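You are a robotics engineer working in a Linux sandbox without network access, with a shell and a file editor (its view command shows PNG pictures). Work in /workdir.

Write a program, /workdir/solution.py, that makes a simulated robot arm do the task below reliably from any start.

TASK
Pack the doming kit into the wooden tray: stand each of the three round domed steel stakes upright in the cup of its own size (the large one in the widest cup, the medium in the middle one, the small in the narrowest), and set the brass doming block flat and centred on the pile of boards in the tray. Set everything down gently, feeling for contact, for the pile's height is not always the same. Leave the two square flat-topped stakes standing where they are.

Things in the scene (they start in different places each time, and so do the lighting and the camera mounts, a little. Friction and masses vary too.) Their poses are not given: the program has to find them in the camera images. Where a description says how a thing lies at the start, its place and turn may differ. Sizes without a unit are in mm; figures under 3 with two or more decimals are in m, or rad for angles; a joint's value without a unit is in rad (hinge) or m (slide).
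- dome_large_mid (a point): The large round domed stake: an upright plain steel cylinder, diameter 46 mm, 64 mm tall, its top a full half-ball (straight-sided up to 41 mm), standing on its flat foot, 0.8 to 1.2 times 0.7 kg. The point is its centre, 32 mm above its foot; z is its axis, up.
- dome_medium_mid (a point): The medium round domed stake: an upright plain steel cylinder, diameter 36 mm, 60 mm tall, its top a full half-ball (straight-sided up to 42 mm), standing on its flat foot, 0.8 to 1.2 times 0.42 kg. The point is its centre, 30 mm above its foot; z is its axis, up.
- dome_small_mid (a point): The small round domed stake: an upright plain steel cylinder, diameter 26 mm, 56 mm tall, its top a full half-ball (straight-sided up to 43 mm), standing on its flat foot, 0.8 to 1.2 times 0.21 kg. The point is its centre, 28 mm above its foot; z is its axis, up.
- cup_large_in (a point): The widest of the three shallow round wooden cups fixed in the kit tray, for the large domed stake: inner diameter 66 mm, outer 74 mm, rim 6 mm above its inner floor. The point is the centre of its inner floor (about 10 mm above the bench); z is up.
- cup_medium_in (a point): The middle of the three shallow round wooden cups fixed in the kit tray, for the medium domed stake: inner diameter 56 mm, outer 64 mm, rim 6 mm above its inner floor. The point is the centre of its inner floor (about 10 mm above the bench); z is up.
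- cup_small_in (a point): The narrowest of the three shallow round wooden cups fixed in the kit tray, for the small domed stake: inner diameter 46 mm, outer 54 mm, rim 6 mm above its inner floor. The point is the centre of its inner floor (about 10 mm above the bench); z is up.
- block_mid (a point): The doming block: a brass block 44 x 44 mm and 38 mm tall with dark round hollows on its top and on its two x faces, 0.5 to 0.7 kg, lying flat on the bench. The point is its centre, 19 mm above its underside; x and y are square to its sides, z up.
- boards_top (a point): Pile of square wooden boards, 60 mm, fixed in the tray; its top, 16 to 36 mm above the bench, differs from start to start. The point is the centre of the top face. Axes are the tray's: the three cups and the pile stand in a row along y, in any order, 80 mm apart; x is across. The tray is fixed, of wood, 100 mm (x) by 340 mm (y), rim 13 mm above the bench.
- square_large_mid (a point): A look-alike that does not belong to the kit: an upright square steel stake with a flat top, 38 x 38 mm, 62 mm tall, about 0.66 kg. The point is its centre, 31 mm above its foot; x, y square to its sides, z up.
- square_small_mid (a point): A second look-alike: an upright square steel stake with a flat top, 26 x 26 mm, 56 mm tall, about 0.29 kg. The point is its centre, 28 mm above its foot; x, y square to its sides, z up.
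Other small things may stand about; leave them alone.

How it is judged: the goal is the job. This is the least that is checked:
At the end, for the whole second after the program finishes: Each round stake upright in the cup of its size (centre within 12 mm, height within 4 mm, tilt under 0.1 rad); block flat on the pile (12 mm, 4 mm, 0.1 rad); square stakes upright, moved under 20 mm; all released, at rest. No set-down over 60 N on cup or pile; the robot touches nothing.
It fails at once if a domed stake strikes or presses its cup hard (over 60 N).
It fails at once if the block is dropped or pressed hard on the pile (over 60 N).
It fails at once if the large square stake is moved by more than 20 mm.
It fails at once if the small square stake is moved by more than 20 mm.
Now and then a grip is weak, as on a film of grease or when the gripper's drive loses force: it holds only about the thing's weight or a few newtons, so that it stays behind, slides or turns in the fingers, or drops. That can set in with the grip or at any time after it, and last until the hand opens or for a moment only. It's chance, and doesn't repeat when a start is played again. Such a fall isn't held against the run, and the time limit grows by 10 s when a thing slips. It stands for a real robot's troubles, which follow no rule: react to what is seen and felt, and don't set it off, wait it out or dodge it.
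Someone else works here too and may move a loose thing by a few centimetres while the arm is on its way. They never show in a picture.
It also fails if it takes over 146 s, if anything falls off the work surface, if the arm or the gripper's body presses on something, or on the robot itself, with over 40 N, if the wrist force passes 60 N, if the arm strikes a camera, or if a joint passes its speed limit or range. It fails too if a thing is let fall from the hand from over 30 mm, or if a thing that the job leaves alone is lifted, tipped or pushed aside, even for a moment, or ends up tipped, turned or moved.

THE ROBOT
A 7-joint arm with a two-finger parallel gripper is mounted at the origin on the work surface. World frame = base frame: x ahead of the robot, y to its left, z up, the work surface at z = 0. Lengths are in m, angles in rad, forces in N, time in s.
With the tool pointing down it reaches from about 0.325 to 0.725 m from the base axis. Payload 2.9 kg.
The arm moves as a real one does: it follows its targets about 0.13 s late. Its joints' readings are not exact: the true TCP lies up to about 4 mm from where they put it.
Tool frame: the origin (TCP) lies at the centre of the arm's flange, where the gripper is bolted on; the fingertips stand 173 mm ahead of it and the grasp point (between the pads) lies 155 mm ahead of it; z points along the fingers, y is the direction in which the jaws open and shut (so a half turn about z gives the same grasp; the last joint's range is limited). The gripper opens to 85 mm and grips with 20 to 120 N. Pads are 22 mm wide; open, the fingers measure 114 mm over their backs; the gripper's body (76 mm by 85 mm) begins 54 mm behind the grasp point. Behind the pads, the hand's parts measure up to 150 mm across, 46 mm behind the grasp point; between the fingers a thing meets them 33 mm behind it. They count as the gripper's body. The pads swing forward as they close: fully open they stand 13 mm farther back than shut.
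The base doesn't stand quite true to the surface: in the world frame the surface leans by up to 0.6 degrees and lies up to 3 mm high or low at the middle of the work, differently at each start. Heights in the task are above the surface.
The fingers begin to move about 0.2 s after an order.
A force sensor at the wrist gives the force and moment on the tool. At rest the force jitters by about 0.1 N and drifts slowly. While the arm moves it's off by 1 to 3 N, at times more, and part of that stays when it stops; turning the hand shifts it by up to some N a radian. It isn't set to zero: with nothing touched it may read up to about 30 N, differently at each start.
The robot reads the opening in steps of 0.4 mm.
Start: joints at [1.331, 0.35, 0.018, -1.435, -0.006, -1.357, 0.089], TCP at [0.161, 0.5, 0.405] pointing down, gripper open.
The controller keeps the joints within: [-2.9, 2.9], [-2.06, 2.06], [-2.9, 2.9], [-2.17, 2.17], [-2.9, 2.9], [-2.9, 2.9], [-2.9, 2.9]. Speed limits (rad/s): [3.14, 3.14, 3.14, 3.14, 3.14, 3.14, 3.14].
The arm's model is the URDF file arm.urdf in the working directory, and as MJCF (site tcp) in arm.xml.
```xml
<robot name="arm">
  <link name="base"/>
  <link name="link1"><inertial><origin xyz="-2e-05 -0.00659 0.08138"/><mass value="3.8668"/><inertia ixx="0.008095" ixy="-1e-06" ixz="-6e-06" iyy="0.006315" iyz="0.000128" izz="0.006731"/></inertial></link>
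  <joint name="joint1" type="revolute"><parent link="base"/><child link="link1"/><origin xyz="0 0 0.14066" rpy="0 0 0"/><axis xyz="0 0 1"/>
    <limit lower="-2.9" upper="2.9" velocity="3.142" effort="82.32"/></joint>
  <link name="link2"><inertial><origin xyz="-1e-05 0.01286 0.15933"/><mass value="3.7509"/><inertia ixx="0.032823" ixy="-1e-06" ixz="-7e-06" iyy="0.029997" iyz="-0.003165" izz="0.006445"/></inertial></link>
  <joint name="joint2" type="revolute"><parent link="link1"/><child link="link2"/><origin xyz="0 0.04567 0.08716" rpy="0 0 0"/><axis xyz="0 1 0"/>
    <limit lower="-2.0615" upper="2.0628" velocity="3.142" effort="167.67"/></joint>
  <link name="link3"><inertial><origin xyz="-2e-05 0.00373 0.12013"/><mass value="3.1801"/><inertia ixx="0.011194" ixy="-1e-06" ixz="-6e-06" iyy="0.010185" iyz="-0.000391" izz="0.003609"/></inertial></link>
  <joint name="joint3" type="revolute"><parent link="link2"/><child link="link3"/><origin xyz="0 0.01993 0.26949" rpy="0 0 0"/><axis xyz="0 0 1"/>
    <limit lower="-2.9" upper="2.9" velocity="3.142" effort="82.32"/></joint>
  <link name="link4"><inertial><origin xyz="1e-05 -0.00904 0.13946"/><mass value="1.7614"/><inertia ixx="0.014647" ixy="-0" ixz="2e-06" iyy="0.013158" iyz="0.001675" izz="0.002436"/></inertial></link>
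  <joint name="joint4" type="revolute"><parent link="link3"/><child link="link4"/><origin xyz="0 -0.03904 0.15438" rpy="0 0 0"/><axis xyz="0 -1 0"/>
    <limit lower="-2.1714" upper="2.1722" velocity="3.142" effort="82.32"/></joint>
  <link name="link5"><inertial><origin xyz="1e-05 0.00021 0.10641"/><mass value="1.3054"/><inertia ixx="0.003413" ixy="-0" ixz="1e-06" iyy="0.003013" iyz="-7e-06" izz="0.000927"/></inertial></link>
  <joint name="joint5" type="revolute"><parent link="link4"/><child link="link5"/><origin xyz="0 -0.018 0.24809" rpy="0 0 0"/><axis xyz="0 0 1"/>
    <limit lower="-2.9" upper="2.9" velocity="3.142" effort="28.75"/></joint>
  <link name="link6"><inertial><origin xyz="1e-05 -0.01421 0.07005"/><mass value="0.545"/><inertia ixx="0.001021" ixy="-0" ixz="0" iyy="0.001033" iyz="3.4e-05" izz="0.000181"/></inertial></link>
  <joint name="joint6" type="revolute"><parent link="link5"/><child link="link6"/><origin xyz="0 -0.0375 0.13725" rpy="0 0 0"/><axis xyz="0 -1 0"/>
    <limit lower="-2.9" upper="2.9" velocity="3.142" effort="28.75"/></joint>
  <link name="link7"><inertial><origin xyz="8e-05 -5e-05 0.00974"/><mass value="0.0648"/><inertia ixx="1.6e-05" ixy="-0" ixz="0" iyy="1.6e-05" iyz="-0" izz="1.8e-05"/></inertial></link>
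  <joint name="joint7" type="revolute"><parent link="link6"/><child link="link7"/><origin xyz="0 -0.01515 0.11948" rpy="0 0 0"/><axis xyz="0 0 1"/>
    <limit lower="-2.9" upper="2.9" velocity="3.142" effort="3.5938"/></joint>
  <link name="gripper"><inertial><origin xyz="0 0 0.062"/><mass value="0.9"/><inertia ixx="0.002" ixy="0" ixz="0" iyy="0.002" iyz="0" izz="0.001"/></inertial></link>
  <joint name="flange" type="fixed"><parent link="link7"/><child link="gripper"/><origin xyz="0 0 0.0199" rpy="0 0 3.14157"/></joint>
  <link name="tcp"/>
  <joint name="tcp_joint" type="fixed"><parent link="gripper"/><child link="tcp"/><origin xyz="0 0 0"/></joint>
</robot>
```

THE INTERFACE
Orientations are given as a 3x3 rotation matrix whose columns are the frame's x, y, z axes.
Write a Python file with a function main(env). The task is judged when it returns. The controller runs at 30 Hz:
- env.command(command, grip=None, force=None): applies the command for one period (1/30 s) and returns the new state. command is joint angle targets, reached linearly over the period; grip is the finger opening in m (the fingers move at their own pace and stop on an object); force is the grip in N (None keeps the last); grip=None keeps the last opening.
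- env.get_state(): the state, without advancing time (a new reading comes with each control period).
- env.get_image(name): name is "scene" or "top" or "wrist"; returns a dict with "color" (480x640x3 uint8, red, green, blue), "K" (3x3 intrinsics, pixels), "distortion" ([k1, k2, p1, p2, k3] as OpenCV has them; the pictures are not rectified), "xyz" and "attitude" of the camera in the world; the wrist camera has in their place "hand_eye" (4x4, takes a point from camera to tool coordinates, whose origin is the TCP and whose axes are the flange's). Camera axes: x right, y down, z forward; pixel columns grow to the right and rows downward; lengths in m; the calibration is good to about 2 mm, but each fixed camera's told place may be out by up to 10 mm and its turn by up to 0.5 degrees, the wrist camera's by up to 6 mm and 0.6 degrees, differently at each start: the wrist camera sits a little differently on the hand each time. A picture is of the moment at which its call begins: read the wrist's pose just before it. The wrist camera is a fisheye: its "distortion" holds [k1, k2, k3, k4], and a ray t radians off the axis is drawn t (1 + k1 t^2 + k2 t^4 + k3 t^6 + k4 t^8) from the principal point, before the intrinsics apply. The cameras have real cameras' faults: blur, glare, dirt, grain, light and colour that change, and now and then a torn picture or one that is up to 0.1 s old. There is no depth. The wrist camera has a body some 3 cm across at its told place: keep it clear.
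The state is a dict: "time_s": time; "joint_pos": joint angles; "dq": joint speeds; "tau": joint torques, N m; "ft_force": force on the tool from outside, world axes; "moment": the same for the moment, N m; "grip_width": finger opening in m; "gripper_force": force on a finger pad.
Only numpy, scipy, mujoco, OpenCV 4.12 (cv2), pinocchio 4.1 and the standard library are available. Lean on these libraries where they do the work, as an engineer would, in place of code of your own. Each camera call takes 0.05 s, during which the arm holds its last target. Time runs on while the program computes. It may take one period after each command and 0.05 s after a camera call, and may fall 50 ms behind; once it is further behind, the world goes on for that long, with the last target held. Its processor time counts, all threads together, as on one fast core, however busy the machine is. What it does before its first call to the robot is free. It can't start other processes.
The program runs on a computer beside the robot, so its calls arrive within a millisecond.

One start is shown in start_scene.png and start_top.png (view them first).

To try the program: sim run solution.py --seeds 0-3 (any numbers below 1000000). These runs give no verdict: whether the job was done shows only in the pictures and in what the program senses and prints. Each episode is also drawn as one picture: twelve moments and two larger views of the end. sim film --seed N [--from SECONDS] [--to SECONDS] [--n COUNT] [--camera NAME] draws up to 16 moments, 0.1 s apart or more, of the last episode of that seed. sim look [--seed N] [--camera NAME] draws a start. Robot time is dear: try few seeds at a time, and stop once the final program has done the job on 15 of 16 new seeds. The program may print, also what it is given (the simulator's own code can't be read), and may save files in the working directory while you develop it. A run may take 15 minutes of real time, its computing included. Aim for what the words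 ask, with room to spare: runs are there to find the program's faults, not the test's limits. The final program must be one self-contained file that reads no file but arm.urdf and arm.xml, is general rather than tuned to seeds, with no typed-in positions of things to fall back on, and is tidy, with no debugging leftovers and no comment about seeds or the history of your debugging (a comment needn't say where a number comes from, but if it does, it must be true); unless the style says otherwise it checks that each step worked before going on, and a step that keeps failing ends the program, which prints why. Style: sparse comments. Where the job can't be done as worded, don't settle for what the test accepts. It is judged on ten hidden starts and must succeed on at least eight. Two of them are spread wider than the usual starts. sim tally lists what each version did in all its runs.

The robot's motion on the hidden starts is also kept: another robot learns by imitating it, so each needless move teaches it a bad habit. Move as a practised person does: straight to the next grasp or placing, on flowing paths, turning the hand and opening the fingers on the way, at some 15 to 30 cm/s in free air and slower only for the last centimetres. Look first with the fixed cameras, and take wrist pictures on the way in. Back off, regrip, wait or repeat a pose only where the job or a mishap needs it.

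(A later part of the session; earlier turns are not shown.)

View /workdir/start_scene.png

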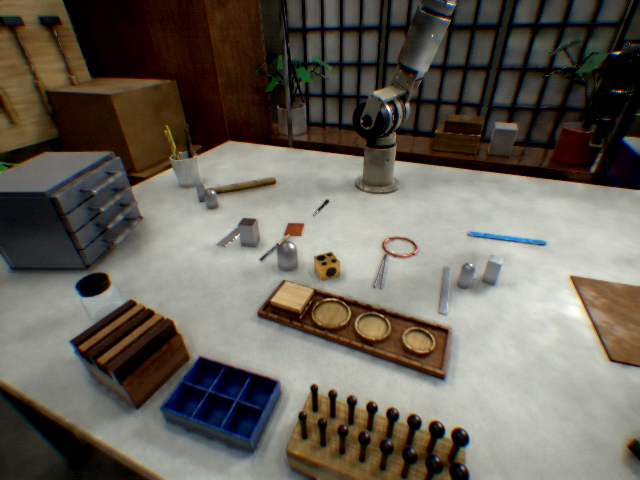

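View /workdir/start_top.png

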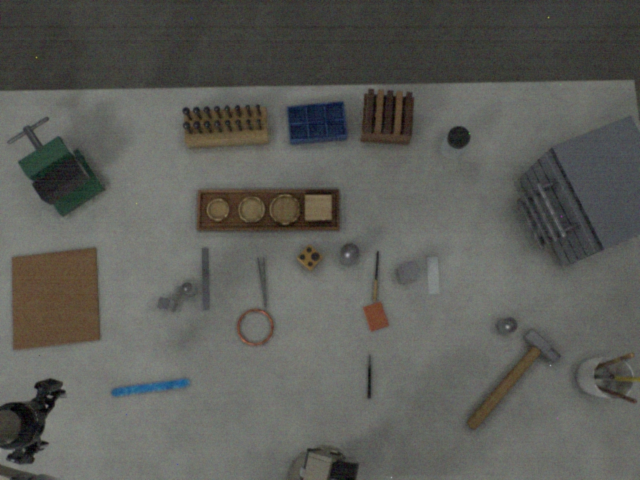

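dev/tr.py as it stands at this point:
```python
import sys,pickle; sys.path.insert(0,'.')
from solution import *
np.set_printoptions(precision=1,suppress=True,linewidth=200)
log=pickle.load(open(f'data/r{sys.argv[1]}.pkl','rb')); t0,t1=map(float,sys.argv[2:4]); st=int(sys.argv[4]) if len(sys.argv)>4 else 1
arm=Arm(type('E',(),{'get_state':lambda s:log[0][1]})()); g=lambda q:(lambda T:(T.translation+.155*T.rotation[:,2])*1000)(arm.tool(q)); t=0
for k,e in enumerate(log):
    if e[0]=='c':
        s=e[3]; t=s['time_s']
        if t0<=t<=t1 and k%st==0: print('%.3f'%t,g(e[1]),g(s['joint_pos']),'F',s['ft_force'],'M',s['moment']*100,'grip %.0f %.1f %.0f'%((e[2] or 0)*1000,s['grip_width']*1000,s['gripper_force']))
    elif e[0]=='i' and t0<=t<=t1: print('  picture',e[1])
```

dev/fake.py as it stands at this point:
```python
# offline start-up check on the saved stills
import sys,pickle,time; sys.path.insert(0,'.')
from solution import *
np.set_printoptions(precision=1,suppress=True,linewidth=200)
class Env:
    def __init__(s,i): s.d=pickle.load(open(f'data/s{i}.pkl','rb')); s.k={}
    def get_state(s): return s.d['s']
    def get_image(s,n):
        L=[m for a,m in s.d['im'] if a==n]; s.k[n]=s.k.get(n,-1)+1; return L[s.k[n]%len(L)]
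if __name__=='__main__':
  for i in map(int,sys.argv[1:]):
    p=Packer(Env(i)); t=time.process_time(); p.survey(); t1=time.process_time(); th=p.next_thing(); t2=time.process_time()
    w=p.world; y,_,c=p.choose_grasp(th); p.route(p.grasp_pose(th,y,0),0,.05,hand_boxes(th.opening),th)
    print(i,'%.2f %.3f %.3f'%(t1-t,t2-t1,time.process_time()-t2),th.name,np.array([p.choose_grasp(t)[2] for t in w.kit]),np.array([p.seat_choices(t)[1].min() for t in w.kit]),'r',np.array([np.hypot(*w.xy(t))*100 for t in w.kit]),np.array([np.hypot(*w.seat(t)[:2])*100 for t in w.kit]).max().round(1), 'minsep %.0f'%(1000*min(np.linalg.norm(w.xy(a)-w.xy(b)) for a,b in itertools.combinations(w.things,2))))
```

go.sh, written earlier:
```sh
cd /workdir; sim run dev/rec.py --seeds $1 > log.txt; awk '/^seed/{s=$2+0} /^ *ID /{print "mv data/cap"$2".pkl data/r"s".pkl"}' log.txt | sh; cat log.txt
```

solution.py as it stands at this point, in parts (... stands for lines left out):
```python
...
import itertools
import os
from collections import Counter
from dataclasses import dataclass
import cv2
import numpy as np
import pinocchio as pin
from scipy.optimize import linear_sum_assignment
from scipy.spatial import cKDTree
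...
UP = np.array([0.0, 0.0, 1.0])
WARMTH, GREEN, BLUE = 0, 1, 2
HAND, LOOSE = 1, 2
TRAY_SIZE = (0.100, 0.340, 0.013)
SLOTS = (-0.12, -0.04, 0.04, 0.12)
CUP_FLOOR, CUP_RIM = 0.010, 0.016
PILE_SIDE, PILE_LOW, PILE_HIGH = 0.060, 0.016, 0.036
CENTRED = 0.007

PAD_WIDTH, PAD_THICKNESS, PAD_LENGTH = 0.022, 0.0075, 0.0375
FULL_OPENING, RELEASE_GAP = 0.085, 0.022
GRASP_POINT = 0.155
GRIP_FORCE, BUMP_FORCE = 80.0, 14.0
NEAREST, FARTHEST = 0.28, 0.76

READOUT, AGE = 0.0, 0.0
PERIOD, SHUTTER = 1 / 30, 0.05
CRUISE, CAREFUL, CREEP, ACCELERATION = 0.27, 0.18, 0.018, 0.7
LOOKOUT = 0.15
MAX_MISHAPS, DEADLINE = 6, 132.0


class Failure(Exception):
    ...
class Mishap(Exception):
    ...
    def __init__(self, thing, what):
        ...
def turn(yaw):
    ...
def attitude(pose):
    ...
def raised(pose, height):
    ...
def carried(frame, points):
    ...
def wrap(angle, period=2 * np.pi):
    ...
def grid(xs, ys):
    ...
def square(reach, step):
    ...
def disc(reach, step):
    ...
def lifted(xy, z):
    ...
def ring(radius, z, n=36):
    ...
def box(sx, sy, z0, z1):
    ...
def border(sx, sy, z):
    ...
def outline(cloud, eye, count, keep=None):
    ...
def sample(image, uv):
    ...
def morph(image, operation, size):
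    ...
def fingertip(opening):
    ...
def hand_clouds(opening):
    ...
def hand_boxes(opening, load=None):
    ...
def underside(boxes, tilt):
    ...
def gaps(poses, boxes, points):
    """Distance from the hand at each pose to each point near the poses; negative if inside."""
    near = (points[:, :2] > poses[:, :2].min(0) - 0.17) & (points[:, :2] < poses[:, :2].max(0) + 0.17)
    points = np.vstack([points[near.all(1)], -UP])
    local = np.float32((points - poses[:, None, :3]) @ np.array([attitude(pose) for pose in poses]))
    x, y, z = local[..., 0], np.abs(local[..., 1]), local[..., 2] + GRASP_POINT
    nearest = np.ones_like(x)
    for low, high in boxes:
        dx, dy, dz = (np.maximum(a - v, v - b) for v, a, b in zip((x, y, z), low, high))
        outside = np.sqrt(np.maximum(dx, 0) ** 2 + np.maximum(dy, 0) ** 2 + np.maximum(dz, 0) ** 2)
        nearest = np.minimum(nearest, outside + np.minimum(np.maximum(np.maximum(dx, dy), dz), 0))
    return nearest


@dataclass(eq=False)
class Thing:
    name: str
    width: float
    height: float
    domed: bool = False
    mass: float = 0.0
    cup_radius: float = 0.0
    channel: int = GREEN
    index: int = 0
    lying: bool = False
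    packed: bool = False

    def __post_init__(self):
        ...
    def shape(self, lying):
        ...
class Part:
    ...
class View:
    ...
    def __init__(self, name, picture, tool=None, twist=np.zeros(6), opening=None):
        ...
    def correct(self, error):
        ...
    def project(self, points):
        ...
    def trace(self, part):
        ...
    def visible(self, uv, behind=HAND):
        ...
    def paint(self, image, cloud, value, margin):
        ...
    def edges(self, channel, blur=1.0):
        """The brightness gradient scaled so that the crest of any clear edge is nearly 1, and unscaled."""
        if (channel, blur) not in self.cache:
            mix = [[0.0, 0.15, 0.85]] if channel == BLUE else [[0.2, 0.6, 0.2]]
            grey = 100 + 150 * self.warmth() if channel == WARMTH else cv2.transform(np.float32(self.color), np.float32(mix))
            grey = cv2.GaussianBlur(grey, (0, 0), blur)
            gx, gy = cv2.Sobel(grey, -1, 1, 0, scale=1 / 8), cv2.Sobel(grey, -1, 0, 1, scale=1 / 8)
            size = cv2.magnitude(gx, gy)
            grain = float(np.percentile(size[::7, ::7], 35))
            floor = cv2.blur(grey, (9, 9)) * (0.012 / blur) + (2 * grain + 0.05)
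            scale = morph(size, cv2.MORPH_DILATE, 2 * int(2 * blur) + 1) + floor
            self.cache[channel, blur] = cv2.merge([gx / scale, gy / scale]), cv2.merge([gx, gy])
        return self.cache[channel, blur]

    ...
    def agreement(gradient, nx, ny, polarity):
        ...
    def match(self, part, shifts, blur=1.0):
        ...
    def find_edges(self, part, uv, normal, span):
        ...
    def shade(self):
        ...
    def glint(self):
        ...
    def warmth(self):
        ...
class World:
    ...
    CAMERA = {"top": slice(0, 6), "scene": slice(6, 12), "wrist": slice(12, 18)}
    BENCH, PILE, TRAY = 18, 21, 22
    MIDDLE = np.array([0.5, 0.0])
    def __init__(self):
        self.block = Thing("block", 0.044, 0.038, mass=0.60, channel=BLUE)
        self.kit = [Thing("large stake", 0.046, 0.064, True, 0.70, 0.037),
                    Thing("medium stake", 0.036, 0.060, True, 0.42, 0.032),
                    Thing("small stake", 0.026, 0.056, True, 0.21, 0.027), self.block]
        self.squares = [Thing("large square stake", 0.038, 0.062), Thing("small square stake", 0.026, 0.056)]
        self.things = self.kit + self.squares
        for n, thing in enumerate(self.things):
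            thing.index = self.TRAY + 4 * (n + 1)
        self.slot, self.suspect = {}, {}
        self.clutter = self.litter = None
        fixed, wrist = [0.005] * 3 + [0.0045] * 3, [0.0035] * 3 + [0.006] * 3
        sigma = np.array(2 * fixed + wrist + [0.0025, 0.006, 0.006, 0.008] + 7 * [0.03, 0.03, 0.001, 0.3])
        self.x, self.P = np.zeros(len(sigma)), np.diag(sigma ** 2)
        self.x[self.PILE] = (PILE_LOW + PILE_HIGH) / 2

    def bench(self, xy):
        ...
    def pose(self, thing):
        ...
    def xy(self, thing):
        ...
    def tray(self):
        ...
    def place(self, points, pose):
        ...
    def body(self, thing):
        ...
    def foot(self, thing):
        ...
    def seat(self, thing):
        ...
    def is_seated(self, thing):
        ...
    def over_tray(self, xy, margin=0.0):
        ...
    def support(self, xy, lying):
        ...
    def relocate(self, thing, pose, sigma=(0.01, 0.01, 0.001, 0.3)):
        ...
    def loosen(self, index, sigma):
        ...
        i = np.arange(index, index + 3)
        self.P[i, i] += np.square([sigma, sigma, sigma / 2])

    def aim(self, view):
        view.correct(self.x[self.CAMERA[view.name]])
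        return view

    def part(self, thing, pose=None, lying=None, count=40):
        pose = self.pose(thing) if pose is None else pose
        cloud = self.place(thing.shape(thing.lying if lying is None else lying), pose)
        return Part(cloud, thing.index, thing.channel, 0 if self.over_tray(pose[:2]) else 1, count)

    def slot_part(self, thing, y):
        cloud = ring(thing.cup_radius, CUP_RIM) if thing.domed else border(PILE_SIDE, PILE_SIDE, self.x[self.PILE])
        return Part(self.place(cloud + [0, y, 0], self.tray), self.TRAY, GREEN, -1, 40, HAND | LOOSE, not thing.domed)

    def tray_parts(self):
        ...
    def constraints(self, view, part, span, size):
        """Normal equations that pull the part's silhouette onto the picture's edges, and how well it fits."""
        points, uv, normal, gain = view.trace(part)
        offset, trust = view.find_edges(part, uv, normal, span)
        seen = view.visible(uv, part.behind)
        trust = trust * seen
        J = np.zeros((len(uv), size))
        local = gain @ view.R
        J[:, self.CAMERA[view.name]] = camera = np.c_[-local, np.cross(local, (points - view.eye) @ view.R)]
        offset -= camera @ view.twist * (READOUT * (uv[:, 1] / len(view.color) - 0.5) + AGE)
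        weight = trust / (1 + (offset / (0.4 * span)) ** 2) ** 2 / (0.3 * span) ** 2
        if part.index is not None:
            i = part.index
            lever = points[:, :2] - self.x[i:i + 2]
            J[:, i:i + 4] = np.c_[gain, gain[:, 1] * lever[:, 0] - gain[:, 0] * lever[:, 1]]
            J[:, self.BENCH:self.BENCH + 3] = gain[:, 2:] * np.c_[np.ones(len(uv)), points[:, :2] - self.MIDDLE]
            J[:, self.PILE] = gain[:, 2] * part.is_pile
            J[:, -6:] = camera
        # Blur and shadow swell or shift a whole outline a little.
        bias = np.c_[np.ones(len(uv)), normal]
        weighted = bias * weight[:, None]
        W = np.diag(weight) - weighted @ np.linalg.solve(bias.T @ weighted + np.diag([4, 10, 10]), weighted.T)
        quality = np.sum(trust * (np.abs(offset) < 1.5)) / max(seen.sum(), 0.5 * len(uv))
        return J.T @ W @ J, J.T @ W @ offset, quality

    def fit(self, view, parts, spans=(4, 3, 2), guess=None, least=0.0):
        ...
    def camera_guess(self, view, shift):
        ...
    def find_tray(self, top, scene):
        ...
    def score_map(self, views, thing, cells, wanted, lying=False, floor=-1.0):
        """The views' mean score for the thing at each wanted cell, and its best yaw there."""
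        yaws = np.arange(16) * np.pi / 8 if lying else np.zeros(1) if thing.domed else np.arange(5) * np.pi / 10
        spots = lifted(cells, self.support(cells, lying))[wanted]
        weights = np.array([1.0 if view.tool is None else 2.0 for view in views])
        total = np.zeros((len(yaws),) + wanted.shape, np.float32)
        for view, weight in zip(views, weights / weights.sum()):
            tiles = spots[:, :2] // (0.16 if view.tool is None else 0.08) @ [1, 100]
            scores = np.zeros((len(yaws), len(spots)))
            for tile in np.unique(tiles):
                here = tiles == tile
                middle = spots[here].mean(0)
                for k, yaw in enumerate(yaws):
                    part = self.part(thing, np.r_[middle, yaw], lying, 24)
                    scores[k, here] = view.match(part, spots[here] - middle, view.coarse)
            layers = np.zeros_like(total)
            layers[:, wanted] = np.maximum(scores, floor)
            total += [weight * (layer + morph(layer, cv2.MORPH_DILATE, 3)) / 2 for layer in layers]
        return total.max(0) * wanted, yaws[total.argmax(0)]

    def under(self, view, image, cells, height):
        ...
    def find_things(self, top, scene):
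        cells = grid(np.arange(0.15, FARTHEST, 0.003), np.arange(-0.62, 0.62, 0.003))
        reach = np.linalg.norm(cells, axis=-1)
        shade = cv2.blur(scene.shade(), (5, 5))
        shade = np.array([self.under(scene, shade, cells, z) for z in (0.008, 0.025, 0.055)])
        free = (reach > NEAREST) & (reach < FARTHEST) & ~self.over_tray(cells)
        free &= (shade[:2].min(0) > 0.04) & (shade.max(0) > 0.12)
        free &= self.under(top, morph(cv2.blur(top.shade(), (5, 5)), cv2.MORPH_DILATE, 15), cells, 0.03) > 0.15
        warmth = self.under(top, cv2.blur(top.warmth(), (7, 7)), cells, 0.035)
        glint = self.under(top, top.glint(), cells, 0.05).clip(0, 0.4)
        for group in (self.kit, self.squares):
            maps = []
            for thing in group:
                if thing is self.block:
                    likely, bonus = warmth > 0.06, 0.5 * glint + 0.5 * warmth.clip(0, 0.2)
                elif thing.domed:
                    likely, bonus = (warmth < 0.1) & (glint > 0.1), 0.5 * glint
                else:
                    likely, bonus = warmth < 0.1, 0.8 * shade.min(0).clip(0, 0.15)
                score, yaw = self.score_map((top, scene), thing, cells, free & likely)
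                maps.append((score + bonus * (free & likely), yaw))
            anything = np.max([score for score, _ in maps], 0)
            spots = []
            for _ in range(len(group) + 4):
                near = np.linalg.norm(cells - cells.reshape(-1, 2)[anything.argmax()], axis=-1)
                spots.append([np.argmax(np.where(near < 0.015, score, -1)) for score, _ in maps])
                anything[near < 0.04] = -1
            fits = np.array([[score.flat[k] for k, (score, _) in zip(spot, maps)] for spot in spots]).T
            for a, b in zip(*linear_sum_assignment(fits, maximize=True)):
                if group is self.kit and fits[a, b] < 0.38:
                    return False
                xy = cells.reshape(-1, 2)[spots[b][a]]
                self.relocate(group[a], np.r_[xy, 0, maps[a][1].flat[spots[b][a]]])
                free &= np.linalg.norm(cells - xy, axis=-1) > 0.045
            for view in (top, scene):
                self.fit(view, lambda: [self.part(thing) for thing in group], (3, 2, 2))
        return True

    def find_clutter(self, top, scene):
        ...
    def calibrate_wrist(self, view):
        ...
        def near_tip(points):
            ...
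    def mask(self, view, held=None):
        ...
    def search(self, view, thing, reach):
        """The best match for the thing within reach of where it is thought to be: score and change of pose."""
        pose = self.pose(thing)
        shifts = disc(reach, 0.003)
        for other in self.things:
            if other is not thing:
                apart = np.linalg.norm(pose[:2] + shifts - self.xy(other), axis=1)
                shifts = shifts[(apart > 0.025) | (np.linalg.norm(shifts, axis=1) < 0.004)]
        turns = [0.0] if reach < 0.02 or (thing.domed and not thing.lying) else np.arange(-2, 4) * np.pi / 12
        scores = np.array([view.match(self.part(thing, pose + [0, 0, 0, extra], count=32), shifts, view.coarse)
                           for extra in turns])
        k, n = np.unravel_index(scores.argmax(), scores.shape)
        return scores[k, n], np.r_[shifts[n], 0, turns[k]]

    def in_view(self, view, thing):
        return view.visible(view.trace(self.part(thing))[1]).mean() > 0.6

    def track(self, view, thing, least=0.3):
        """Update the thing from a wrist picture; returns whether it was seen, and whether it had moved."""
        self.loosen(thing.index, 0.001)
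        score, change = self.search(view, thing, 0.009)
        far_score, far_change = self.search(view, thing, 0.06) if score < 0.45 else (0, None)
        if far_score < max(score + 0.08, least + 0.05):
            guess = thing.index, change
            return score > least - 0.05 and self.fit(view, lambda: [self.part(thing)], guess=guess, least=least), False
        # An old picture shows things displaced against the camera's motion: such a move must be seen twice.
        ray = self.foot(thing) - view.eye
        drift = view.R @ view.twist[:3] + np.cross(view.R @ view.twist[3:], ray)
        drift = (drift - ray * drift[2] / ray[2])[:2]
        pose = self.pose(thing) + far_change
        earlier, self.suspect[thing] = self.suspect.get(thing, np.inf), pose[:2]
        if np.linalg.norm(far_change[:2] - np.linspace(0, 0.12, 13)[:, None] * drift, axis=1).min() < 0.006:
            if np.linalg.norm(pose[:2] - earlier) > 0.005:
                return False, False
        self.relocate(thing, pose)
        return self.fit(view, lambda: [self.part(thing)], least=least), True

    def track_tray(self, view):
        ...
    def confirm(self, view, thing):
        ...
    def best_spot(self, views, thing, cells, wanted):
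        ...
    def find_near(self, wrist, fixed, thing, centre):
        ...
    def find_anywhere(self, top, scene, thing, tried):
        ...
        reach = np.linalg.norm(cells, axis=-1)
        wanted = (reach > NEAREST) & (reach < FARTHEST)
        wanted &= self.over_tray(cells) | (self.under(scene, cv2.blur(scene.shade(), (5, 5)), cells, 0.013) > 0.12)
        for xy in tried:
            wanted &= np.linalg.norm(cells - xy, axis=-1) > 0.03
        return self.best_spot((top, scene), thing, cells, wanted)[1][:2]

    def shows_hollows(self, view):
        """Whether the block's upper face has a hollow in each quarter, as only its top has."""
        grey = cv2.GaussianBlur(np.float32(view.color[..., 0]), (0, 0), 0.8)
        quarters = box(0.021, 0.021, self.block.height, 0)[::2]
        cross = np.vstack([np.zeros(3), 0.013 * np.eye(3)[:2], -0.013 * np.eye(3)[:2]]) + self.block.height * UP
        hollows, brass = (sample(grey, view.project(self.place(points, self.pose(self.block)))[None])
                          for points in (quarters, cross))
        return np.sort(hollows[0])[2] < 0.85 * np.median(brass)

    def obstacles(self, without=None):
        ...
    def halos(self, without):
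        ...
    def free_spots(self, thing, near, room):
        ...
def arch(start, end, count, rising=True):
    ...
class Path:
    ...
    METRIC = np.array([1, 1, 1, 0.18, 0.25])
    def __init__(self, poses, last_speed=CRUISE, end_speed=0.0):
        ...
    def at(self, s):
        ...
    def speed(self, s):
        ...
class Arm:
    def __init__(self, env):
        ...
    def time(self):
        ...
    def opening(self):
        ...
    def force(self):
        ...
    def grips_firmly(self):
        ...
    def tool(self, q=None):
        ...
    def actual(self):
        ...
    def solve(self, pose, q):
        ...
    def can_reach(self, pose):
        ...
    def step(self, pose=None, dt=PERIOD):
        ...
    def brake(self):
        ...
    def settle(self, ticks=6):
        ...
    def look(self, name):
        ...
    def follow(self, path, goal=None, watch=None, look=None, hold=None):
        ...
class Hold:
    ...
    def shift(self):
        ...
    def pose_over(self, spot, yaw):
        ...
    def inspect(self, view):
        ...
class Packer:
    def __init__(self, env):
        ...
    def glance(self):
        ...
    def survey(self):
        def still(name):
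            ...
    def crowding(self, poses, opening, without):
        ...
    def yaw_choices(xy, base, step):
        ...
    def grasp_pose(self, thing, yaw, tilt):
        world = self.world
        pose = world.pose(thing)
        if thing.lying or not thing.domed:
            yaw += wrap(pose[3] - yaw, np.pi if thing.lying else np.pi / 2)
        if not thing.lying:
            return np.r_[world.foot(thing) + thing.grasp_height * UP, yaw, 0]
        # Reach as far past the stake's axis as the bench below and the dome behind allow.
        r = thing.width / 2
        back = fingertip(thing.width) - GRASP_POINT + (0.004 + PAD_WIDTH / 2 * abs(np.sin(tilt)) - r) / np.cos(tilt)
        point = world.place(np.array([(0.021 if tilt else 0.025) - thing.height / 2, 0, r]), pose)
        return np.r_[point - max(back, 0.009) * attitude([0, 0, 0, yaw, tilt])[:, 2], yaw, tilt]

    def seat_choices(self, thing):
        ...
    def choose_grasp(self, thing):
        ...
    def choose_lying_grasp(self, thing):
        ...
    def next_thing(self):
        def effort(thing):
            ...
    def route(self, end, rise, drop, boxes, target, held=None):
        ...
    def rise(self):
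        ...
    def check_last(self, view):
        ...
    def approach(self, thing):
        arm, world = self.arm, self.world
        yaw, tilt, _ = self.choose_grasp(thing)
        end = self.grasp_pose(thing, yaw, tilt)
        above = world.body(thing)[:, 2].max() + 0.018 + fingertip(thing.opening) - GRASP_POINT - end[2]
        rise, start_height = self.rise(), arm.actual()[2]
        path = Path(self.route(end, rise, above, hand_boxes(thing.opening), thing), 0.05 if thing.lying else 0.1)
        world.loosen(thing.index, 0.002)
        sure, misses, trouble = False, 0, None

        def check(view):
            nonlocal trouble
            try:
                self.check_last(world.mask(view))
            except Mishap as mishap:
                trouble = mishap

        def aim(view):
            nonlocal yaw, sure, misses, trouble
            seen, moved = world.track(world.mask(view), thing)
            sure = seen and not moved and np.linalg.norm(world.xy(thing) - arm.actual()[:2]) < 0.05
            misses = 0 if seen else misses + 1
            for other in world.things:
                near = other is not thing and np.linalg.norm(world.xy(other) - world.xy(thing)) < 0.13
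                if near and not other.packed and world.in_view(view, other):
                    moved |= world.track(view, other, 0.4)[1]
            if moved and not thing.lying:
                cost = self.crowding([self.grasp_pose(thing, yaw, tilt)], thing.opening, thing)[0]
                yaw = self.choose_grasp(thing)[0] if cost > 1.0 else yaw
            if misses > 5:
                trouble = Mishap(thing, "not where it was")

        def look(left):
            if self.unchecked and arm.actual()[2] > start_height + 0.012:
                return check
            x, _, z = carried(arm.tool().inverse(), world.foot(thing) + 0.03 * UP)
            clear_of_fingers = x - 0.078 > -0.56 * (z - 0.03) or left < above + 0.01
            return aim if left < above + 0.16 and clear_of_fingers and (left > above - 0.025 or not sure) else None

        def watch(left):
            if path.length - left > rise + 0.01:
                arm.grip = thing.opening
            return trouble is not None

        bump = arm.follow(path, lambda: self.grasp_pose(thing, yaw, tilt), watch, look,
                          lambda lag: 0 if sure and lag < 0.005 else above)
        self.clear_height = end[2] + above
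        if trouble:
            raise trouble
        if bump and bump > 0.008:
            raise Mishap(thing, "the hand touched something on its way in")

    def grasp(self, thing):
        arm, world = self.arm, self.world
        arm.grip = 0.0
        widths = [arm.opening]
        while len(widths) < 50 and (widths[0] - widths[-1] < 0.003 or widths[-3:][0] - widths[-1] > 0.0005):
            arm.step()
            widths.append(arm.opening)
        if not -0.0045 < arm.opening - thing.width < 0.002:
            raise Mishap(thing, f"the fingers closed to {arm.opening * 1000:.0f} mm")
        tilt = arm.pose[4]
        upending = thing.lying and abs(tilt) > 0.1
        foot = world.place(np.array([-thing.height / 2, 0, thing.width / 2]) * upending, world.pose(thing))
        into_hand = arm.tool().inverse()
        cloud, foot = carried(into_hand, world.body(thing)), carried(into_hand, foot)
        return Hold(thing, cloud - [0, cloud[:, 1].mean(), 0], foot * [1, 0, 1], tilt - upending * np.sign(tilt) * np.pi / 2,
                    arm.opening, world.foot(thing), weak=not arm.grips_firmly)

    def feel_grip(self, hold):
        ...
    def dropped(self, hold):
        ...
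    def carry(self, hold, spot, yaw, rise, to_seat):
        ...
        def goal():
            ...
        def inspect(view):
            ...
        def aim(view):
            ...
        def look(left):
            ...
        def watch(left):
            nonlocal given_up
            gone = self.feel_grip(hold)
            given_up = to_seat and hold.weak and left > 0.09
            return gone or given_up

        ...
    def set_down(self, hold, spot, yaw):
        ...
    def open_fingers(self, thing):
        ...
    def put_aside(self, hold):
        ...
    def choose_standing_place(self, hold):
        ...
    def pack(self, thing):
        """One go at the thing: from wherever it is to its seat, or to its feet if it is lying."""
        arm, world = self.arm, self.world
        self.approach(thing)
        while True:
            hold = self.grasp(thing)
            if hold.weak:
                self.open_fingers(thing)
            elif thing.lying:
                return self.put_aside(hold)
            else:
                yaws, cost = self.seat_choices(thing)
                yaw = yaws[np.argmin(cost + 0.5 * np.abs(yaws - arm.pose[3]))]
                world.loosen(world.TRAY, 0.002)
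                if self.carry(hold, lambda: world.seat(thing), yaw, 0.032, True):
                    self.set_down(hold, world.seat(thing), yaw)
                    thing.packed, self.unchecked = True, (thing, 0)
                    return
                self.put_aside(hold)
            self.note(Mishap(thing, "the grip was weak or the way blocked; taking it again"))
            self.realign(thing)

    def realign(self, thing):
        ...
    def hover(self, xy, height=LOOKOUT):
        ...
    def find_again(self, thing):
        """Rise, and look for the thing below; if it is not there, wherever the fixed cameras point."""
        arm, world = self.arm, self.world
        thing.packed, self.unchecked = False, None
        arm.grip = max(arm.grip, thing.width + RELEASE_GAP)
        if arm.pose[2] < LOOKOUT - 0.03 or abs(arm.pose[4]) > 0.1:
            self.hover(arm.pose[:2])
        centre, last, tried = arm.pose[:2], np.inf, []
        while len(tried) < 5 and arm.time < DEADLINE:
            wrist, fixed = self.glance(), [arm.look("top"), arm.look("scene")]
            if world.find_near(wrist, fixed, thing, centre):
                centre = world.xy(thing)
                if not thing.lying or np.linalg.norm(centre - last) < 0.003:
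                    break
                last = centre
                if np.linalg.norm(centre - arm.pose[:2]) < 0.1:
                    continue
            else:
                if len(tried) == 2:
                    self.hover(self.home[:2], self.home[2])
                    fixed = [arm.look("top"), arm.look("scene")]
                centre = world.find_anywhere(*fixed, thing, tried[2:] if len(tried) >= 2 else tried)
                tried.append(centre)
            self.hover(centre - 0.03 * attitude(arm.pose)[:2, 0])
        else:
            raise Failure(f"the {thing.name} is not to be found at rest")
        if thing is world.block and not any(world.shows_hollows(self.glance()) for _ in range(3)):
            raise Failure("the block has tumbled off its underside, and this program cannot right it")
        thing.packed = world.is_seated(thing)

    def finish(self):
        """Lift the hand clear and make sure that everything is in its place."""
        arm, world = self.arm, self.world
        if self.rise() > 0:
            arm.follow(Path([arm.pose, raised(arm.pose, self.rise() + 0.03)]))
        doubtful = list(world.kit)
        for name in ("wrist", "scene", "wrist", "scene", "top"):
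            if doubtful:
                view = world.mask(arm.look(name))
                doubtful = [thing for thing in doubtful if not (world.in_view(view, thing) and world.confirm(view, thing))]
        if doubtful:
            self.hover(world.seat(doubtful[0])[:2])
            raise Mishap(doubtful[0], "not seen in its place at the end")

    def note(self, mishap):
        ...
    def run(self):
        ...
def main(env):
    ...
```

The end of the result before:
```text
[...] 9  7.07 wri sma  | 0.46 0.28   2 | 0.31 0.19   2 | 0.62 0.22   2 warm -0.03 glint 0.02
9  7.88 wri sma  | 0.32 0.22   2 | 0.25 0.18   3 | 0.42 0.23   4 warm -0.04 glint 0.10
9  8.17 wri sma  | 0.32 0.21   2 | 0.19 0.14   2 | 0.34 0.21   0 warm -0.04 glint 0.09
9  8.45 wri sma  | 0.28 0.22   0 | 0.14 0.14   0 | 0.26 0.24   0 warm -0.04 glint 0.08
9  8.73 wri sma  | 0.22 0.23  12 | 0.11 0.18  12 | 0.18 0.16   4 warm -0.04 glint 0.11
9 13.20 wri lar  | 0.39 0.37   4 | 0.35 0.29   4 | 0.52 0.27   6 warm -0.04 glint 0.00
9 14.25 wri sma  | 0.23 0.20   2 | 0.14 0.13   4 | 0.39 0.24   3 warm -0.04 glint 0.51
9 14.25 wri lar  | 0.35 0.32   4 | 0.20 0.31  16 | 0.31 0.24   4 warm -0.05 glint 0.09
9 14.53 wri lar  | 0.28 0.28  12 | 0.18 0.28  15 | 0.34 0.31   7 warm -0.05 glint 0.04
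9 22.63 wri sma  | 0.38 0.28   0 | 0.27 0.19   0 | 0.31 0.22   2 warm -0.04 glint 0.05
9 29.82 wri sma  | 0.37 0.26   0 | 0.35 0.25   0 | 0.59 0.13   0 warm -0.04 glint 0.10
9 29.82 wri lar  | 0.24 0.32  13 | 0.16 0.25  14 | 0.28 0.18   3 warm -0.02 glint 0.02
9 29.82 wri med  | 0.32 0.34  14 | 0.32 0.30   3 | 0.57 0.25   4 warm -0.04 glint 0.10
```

```bash
cd /workdir; python dev/tr.py 9 15.3 16.8 2| cut -c1-140; python - <<'E'
s=open('solution.py').read()
def rep(a,b,n=1):
    global s
    assert s.count(a)>=1,a
    assert n==0 or s.count(a)==n,(a,s.count(a))
    s=s.replace(a,b)
rep("READOUT, AGE = 0.0, 0.0\nPERIOD, SHUTTER = 1 / 30, 0.05","PERIOD, SHUTTER, READOUT = 1 / 30, 0.05, 0.022")
rep("        offset -= camera @ view.twist * (READOUT * (uv[:, 1] / len(view.color) - 0.5) + AGE)\n","        # The wrist camera reads its rows one after another while it moves.\n        offset -= camera @ view.twist * READOUT * (uv[:, 1] / len(view.color) - 0.5)\n")
rep('''            mix = [[0.0, 0.15, 0.85]] if channel == BLUE else [[0.2, 0.6, 0.2]]
            grey = 100 + 150 * self.warmth() if channel == WARMTH else cv2.transform(np.float32(self.color), np.float32(mix))
''','''            if channel == WARMTH:
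                grey = 100 + 150 * self.warmth()
            else:
                mix = [[0.0, 0.15, 0.85]] if channel == BLUE else [[0.2, 0.6, 0.2]]
                grey = cv2.transform(np.float32(self.color), np.float32(mix))
''')
rep('''    def part(self, thing, pose=None, lying=None, count=40):
        pose = self.pose(thing) if pose is None else pose
        cloud = self.place(thing.shape(thing.lying if lying is None else lying), pose)
        return Part(cloud, thing.index, thing.channel, 0 if self.over_tray(pose[:2]) else 1, count)
''','''    def part(self, view, thing, pose=None, lying=None, count=40):
        pose = self.pose(thing) if pose is None else pose
        cloud = self.place(thing.shape(thing.lying if lying is None else lying), pose)
        # From above, steel on wood differs in colour more than in brightness.
        if not self.over_tray(pose[:2]):
            channel, polarity = thing.channel, 1
        elif thing.domed and view.name != "scene":
            channel, polarity = WARMTH, 1
        else:
            channel, polarity = thing.channel, 0
        return Part(cloud, thing.index, channel, polarity, count)
''')
rep("self.part(thing, np.r_[middle","self.part(view, thing, np.r_[middle")
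rep("self.part(thing, pose +","self.part(view, thing, pose +")
rep("self.fit(view, lambda: [self.part(thing) for thing in group]","self.fit(view, lambda: [self.part(view, thing) for thing in group]")
rep("view.trace(self.part(thing))","view.trace(self.part(view, thing))")
rep("0.08) @ [1, 100]","0.08) @ [1, 100] + 0.5 * (spots[:, 2] > 0)")
a=s.index("    def track(self"); b=s.index("    def shows_hollows")
s=s[:a]+'''    def refine(self, view, thing, least, spans=(4, 3, 2), change=np.zeros(4)):
        return self.fit(view, lambda: [self.part(view, thing)], spans, (thing.index, change), least)

    def track(self, view, thing, least=0.3):
        """Update the thing from a wrist picture; returns whether it was seen, and whether it had moved."""
        self.loosen(thing.index, 0.002)
        score, change = self.search(view, thing, 0.009)
        far_score, far_change = self.search(view, thing, 0.06) if score < 0.45 else (0, None)
        if far_score < max(score + 0.08, least + 0.05):
            return score > least - 0.05 and self.refine(view, thing, least, change=change), False
        # An old picture shows things displaced against the camera's motion: such a move must be seen twice.
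        ray = self.foot(thing) - view.eye
        drift = view.R @ view.twist[:3] + np.cross(view.R @ view.twist[3:], ray)
        drift = (drift - ray * drift[2] / ray[2])[:2]
        pose = self.pose(thing) + far_change
        earlier, self.suspect[thing] = self.suspect.get(thing, np.inf), pose[:2]
        if np.linalg.norm(far_change[:2] - np.linspace(0, 0.12, 13)[:, None] * drift, axis=1).min() < 0.006:
            if np.linalg.norm(pose[:2] - earlier) > 0.005:
                return False, False
        self.relocate(thing, pose)
        return self.refine(view, thing, least), True

    def track_tray(self, view):
        shifts = disc(0.014, 0.002)
        score = sum(view.match(part, shifts) for part in self.tray_parts())
        self.loosen(self.TRAY, 0.002)
        return self.fit(view, self.tray_parts, guess=(self.TRAY, shifts[score.argmax()]), least=0.3)

    def confirm(self, view, thing):
        """Whether the picture shows the thing standing centred in its place."""
        before = self.x.copy(), self.P.copy()
        self.loosen(thing.index, 0.002)
        score, change = self.search(view, thing, 0.009)
        if score > 0.25 and self.fit(view, lambda: [self.part(view, thing)] + self.tray_parts(),
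                                     guess=(thing.index, change), least=0.3) and self.is_seated(thing):
            return True
        self.x, self.P = before
        return False

    def changed(self, views, cells):
        """Cells where both fixed cameras see something new since the start, or where the kit stood then."""
        new = True
        for view in views:
            now, then = (np.log(cv2.GaussianBlur(np.float32(v.color), (0, 0), 1.5) + 10)
                         for v in (view, self.first[view.name]))
            change = np.abs(now - then - np.median((now - then)[150:350:5, 150:490:5], (0, 1))).max(-1)
            change = morph(change, cv2.MORPH_DILATE, 5)
            new &= np.maximum(*(self.under(view, change, cells, z) for z in (0.018, 0.04))) > 0.14
        return new | (np.linalg.norm(cells[..., None, :] - self.origins, axis=-1).min(-1) < 0.03)

    def best_spot(self, views, thing, cells):
        """The likeliest pose of a thing that has got away: score, pose and whether it is lying."""
        reach = np.linalg.norm(cells, axis=-1)
        wanted = (reach > NEAREST) & (reach < FARTHEST + 0.04) & self.changed(views[-2:], cells)
        for other in self.things:
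            if other is not thing:
                wanted &= np.linalg.norm(cells - self.xy(other), axis=-1) > (other.width + thing.width) / 2 - 0.004
        found = []
        for lying in (False, True)[:1 + thing.domed]:
            score, yaw = self.score_map([self.aim(view) for view in views], thing, cells, wanted, lying, 0.15)
            xy = cells.reshape(-1, 2)[score.argmax()]
            found.append((score.max() - 0.02 * lying, np.r_[xy, self.support(xy, lying), yaw.flat[score.argmax()]], lying))
        return max(found, key=lambda spot: spot[0])

    def find_near(self, wrist, top, scene, thing, centre):
        for reach, least in ((0.05, 0.38), (0.15, 0.29)):
            score, pose, lying = self.best_spot((wrist, top, scene), thing, centre + square(reach, 0.003))
            if score > least:
                thing.lying = lying
                self.relocate(thing, pose, (0.01, 0.01, 0.005 if pose[2] else 0.0015, 0.3))
                if self.in_view(wrist, thing) and self.refine(wrist, thing, 0.35, (6, 4, 3, 2)):
                    self.refine(scene, thing, 0.3, (2,))
                    return True
        return False

    def find_anywhere(self, top, scene, thing):
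        cells = grid(np.arange(0.1, FARTHEST + 0.04, 0.004), np.arange(-0.62, 0.62, 0.004))
        return self.best_spot((top, scene), thing, cells)[1][:2]

'''+s[b:]
rep('''                self.fit(view, lambda: [self.part(view, thing) for thing in group], (3, 2, 2))
''','''                self.fit(view, lambda: [self.part(view, thing) for thing in group], (3, 2, 2))
        self.first, self.origins = {"top": top, "scene": scene}, np.array([self.xy(thing) for thing in self.kit])
''')
rep("self.clutter = self.litter = None","self.clutter = self.litter = self.first = self.origins = None")
rep("[0.005] * 3 + [0.0045] * 3","[0.006] * 3 + [0.006] * 3")
a=s.index("        centre, last, tried = "); b=s.index("        if thing is world.block and not")
s=s[:a]+'''        centre, last, misses = arm.pose[:2], np.inf, 0
        while misses < 4 and arm.time < DEADLINE:
            wrist, fixed = self.glance(), [arm.look("top"), arm.look("scene")]
            if world.find_near(wrist, *fixed, thing, centre):
                centre = world.xy(thing)
                if not thing.lying or np.linalg.norm(centre - last) < 0.003:
                    break
                last = centre
                if np.linalg.norm(centre - arm.pose[:2]) < 0.1:
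                    continue
            else:
                misses += 1
                if misses == 3:
                    self.hover(self.home[:2], self.home[2])
                    fixed = [arm.look("top"), arm.look("scene")]
                centre = world.find_anywhere(*fixed, thing)
            self.hover(centre - 0.03 * attitude(arm.pose)[:2, 0])
        else:
            raise Failure(f"the {thing.name} is not to be found at rest")
'''+s[b:]
rep('''        doubtful = list(world.kit)
        for name in ("wrist", "scene", "wrist", "scene", "top"):
            if doubtful:
                view = world.mask(arm.look(name))
                doubtful = [thing for thing in doubtful if not (world.in_view(view, thing) and world.confirm(view, thing))]
        if doubtful:
            self.hover(world.seat(doubtful[0])[:2])
            raise Mishap(doubtful[0], "not seen in its place at the end")
''','''        doubtful = list(world.kit)
        for name in ("wrist", "scene", "top") * 2:
            if doubtful:
                view = world.mask(arm.look(name))
                doubtful = [t for t in doubtful if not (world.in_view(view, t) and world.confirm(view, t))]
        for thing in doubtful:
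            self.hover(world.seat(thing)[:2], LOOKOUT - 0.02)
            if not any(world.confirm(self.glance(), thing) for _ in range(2)):
                raise Mishap(thing, "not seen in its place at the end")
''')
rep('''        if bump and bump > 0.008:
            raise Mishap''','''        if bump:
            thing.spare += 0.003 * (thing.lying and bump < 0.01)
            raise Mishap''')
rep("    packed: bool = False\n","    packed: bool = False\n    spare: float = 0.0\n")
rep("(0.004 + PAD_WIDTH / 2 * abs(np.sin(tilt)) - r) / np.cos(tilt)","(lowest - r) / np.cos(tilt)")
rep("        r = thing.width / 2\n        back =","        r = thing.width / 2\n        lowest = 0.004 + thing.spare + PAD_WIDTH / 2 * abs(np.sin(tilt))\n        back =")
rep('''        widths = [arm.opening]
''','''        widths, calm = [arm.opening], arm.force
''')
rep('''            widths.append(arm.opening)
''','''            widths.append(arm.opening)
            # Closing pads swing forward and drag sideways: give way to what they meet.
            push = arm.force - calm
            if np.linalg.norm(push) > BUMP_FORCE + 2:
                arm.step(arm.pose + np.r_[0.003 * push / np.linalg.norm(push), 0, 0])
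''')
rep('''            given_up = to_seat and hold.weak and left > 0.09
''','''            failing = not arm.grips_firmly or hold.slide > 0.01 or path.length - left < 0.07
            given_up = to_seat and hold.weak and failing and left > 0.14
''')
rep("world.loosen(world.TRAY, 0.002)\n","world.loosen(world.TRAY, 0.003)\n")
open('solution.py','w').write(s)
E
OMP_NUM_THREADS=1 python dev/fake.py 6 8; echo "{'v':1,'drops':[(1,0.75,0.3),(3,1.0,0.3)]}" > dev/cfg.txt; time sh dev/go.sh 6-7
```

```text
15.350 [439.7  62.5  26. ] [440.8  62.5  26.7] F [-8.5 -6.5  5.4] M [29.8 -3.5  8.3] grip 0 42.8 87
15.417 [439.7  62.5  28.4] [440.7  62.5  26.7] F [-8.6 -6.4 -0.9] M [ 32.2 -18.2   8.4] grip 0 42.8 86
  picture wrist
15.500 [439.7  62.4  33.2] [440.7  62.5  26.7] F [-9.1 -6.6 -3.8] M [ 26.1 -19.    9.7] grip 0 42.8 86
15.567 [439.7  62.3  41. ] [440.1  62.5  27. ] F [ -7.5  -5.7 -18.6] M [ 19.4 -59.7   8.7] grip 0 42.8 84
15.633 [439.7  62.2  51.8] [435.7  61.5  30.4] F [ -9.9  -6.7 -19.1] M [ 12.4 -28.8   8.9] grip 0 42.8 74
15.700 [440.2  61.8  63.7] [433.2  60.5  38.1] F [-11.4  -7.4 -21.6] M [  5.2 -14.4   8.6] grip 0 42.4 89
  picture wrist
15.850 [455.9  51.   89. ] [438.5  60.2  63.6] F [-10.   -5.7 -19.9] M [ 21.9 -35.8   8.7] grip 0 42.4 89
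15.917 [467.9  42.8  97.4] [443.8  57.   74. ] F [-11.8  -5.8 -20.5] M [28.6 -5.1  7.5] grip 0 42.4 89
15.983 [480.7  34.1 103.7] [454.4  49.9  84.3] F [ -9.5  -6.  -21.7] M [ 13.7 -32.9   7.5] grip 0 42.4 89
16.050 [493.8  25.1 108.6] [467.   42.1  94.8] F [-10.3  -6.5 -17.7] M [ 15.1 -29.8   6.7] grip 0 42.4 89
16.117 [507.1  16.  112.5] [480.4  33.6 101.8] F [ -9.4  -5.4 -19.7] M [ 15.4 -34.7   5.8] grip 0 42.4 89
16.183 [520.5   6.8 115.4] [493.2  24.7 106.9] F [-10.6  -6.1 -20.2] M [ 14.5 -29.3   4.6] grip 0 42.4 89
16.250 [534.   -2.4 117.7] [506.2  15.6 110.7] F [ -9.1  -6.3 -19.7] M [ 14.4 -29.1   4.3] grip 0 42.4 89
16.317 [547.6 -11.7 119.3] [519.5   6.5 113.6] F [ -9.9  -6.8 -19.3] M [ 16.  -28.9   3.7] grip 0 42.4 89
16.383 [561.2 -20.9 120.2] [533.   -2.7 115.7] F [ -8.8  -5.4 -19.7] M [ 16.6 -29.1   2.2] grip 0 42.4 89
16.450 [574.8 -30.2 120.6] [546.6 -11.9 117.2] F [ -9.6  -5.2 -20. ] M [ 17.8 -28.9   1.3] grip 0 42.4 89
16.517 [588.5 -39.5 120.4] [560.3 -21.1 118. ] F [ -9.6  -6.1 -19.9] M [ 18.4 -28.8   0.4] grip 0 42.4 89
16.583 [607.2 -52.3 119. ] [574.  -30.3 118.2] F [ -9.1  -5.6 -20.7] M [ 19.6 -28.7  -1. ] grip 0 42.4 89
  picture wrist
16.667 [619.3 -60.2 119.8] [593.3 -42.4 117.2] F [ -3.2  -7.  -23.5] M [  18.  -112.8   -1.7] grip 0 42.4 89
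16.733 [629.  -66.5 120.4] [603.8 -52.6 117.4] F [-14.1  -6.2 -18.2] M [20.1 32.2 -3. ] grip 0 42.4 89
16.800 [633.2 -69.2 120.7] [616.6 -62.8 117.1] F [ -9.3  -6.1 -20.3] M [ 25.8 -29.9  -2.7] grip 0 42.4 89
6 1.45 0.017 0.008 small stake [0.  0.  0.  0.4] [0.  0.  0.  0.2] r [47.5 50.5 50.2 47.5] 66.9 minsep 69
8 1.17 0.016 0.007 medium stake [0.1 0.1 0.7 0.6] [0.  0.  0.  0.2] r [48.4 51.5 53.1 53.2] 66.7 minsep 67
seed 6: ran (25.15 s, 0.97 s of it while the program computed)
  peaks (forces smoothed over 0.04 s; joint_speed as a share of its limit): {'wrist_N': 47.94, 'joint_speed': 0.33}
  printed:
      3.42 grasp small stake 23.4 foot [ -2.    0.  191.7] yaw 1.27 tilt 0.00 crowd [0.] gap 129
       TEST DROP at 4.13
      5.03 set_down err [1.3 1.1 1.3] inhand [-1.5  0.   0. ] yaw 1.27 crowd [0.]
    5.0 s, small stake: the grip was weak or the way blocked; taking it again
      5.82 grasp small stake 23.4 foot [ -0.1  -0.  191.2] yaw 1.27 tilt 0.00 crowd [0.] gap 134
      9.87 set_down err [ 0.7  0.2 -1.6] inhand [1. 0. 0.] yaw 1.27 crowd [0.]
      10.28 confirm wrist small stake True [0.44] q0.41 off [1.3 1.9]
      12.23 grasp medium stake 34.1 foot [ -0.5  -0.  191.7] yaw 1.27 tilt 0.00 crowd [0.1] gap 36
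       TEST DROP at 13.20
      14.40 set_down err [ 0.3 -0.2 12.5] inhand [-1.  0.  0.] yaw 1.28 crowd [0.]
      14.82 confirm wrist medium stake True [0.42] q0.42 off [1.  1.3]
      16.63 grasp block 42.8 foot [ -0.3  -0.  184.8] yaw 1.35 tilt 0.00 crowd [0.] gap 60
      19.65 set_down err [ 1.   0.1 -3.4] inhand [-0.5  0.   0. ] yaw 1.54 crowd [0.9]
      20.07 confirm wrist block True [0.5] q0.64 off [0.9 2. ]
      22.08 grasp large stake 43.6 foot [  0.5  -0.  193.8] yaw 1.54 tilt 0.00 crowd [0.] gap 93
      22.45 inspect -1.0 17 True
      22.55 follow BUMP 0.20638585698675785
    22.6 s, large stake: slipped out of the fingers
      23.67 best_spot large stake 3 35 0.44 [ 431.7 -170.4    0.     0. ] lying False
    Traceback (most recent call last):
      File "/workdir/solution.py", line 1401, in run
        self.pack(thing)
        ~~~~~~~~~^^^^^^^
      File "/workdir/solution.py", line 1312, in pack
        if self.carry(hold, lambda: world.seat(thing), yaw, 0.032, True):
           ~~~~~~~~~~^^^^^^^^^^^^^^^^^^^^^^^^^^^^^^^^^^^^^^^^^^^^^^^^^^^
      File "/workdir/solution.py", line 1227, in carry
        raise self.dropped(hold)
    solution.Mishap: large stake: slipped out of the fingers
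    
    During handling of the above exception, another exception occurred:
    
    Traceback (most recent call last):
      File "/workdir/dev/rec.py", line 47, in main
        try: S.main(r)
             ~~~~~~^^^
      File "/workdir/solution.py", line 1411, in main
        Packer(env).run()
        ~~~~~~~~~~~~~~~^^
      File "/workdir/solution.py", line 1405, in run
        self.find_again(thing)
        ~~~~~~~~~~~~~~~^^^^^^^
      File "/workdir/solution.py", line 1351, in find_again
        if world.find_near(wrist, *fixed, thing, centre):
           ~~~~~~~~~~~~~~~^^^^^^^^^^^^^^^^^^^^^^^^^^^^^^
      File "/workdir/dev/rec.py", line 23, in g
        r=f(self,*a,**k); m=fmt(self,r,*a)
                            ~~~^^^^^^^^^^^
    TypeError: <lambda>() takes 6 positional arguments but 7 were given
    
    ID 2035995164
seed 7: ran (7.92 s, 0.92 s of it while the program computed)
  peaks (forces smoothed over 0.04 s; joint_speed as a share of its limit): {'wrist_N': 7.29, 'joint_speed': 0.17}
  printed:
      4.19 grasp medium stake 33.7 foot [ -1.4   0.  191.8] yaw 1.26 tilt 0.00 crowd [0.] gap 46
       TEST DROP at 4.89
      5.38 inspect 0.5 0 True
    5.5 s, medium stake: slipped out of the fingers
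      6.42 best_spot medium stake 3 35 0.57 [607.7 150.2   0.    0. ] lying False
    Traceback (most recent call last):
      File "/workdir/solution.py", line 1401, in run
        self.pack(thing)
        ~~~~~~~~~^^^^^^^
      File "/workdir/solution.py", line 1316, in pack
        self.put_aside(hold)
        ~~~~~~~~~~~~~~^^^^^^
      File "/workdir/solution.py", line 1278, in put_aside
        if not any(self.carry(hold, lambda: spot, yaw, rise, False) for _ in range(2)):
               ~~~^^^^^^^^^^^^^^^^^^^^^^^^^^^^^^^^^^^^^^^^^^^^^^^^^^^^^^^^^^^^^^^^^^^^
      File "/workdir/solution.py", line 1278, in <genexpr>
        if not any(self.carry(hold, lambda: spot, yaw, rise, False) for _ in range(2)):
                   ~~~~~~~~~~^^^^^^^^^^^^^^^^^^^^^^^^^^^^^^^^^^^^^^
      File "/workdir/solution.py", line 1227, in carry
        raise self.dropped(hold)
    solution.Mishap: medium stake: slipped out of the fingers
    
    During handling of the above exception, another exception occurred:
    
    Traceback (most recent call last):
      File "/workdir/dev/rec.py", line 47, in main
        try: S.main(r)
             ~~~~~~^^^
      File "/workdir/solution.py", line 1411, in main
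        Packer(env).run()
        ~~~~~~~~~~~~~~~^^
      File "/workdir/solution.py", line 1405, in run
        self.find_again(thing)
        ~~~~~~~~~~~~~~~^^^^^^^
      File "/workdir/solution.py", line 1351, in find_again
        if world.find_near(wrist, *fixed, thing, centre):
           ~~~~~~~~~~~~~~~^^^^^^^^^^^^^^^^^^^^^^^^^^^^^^
      File "/workdir/dev/rec.py", line 23, in g
        r=f(self,*a,**k); m=fmt(self,r,*a)
                            ~~~^^^^^^^^^^^
    TypeError: <lambda>() takes 6 positional arguments but 7 were given
    
    ID 293571536
seed 6 drawn, picture: /workdir/pics/film_30_6.png
seed 7 drawn, picture: /workdir/pics/film_30_7.png
2 run

real	1m57.040s
user	0m0.052s
sys	0m0.032s
```

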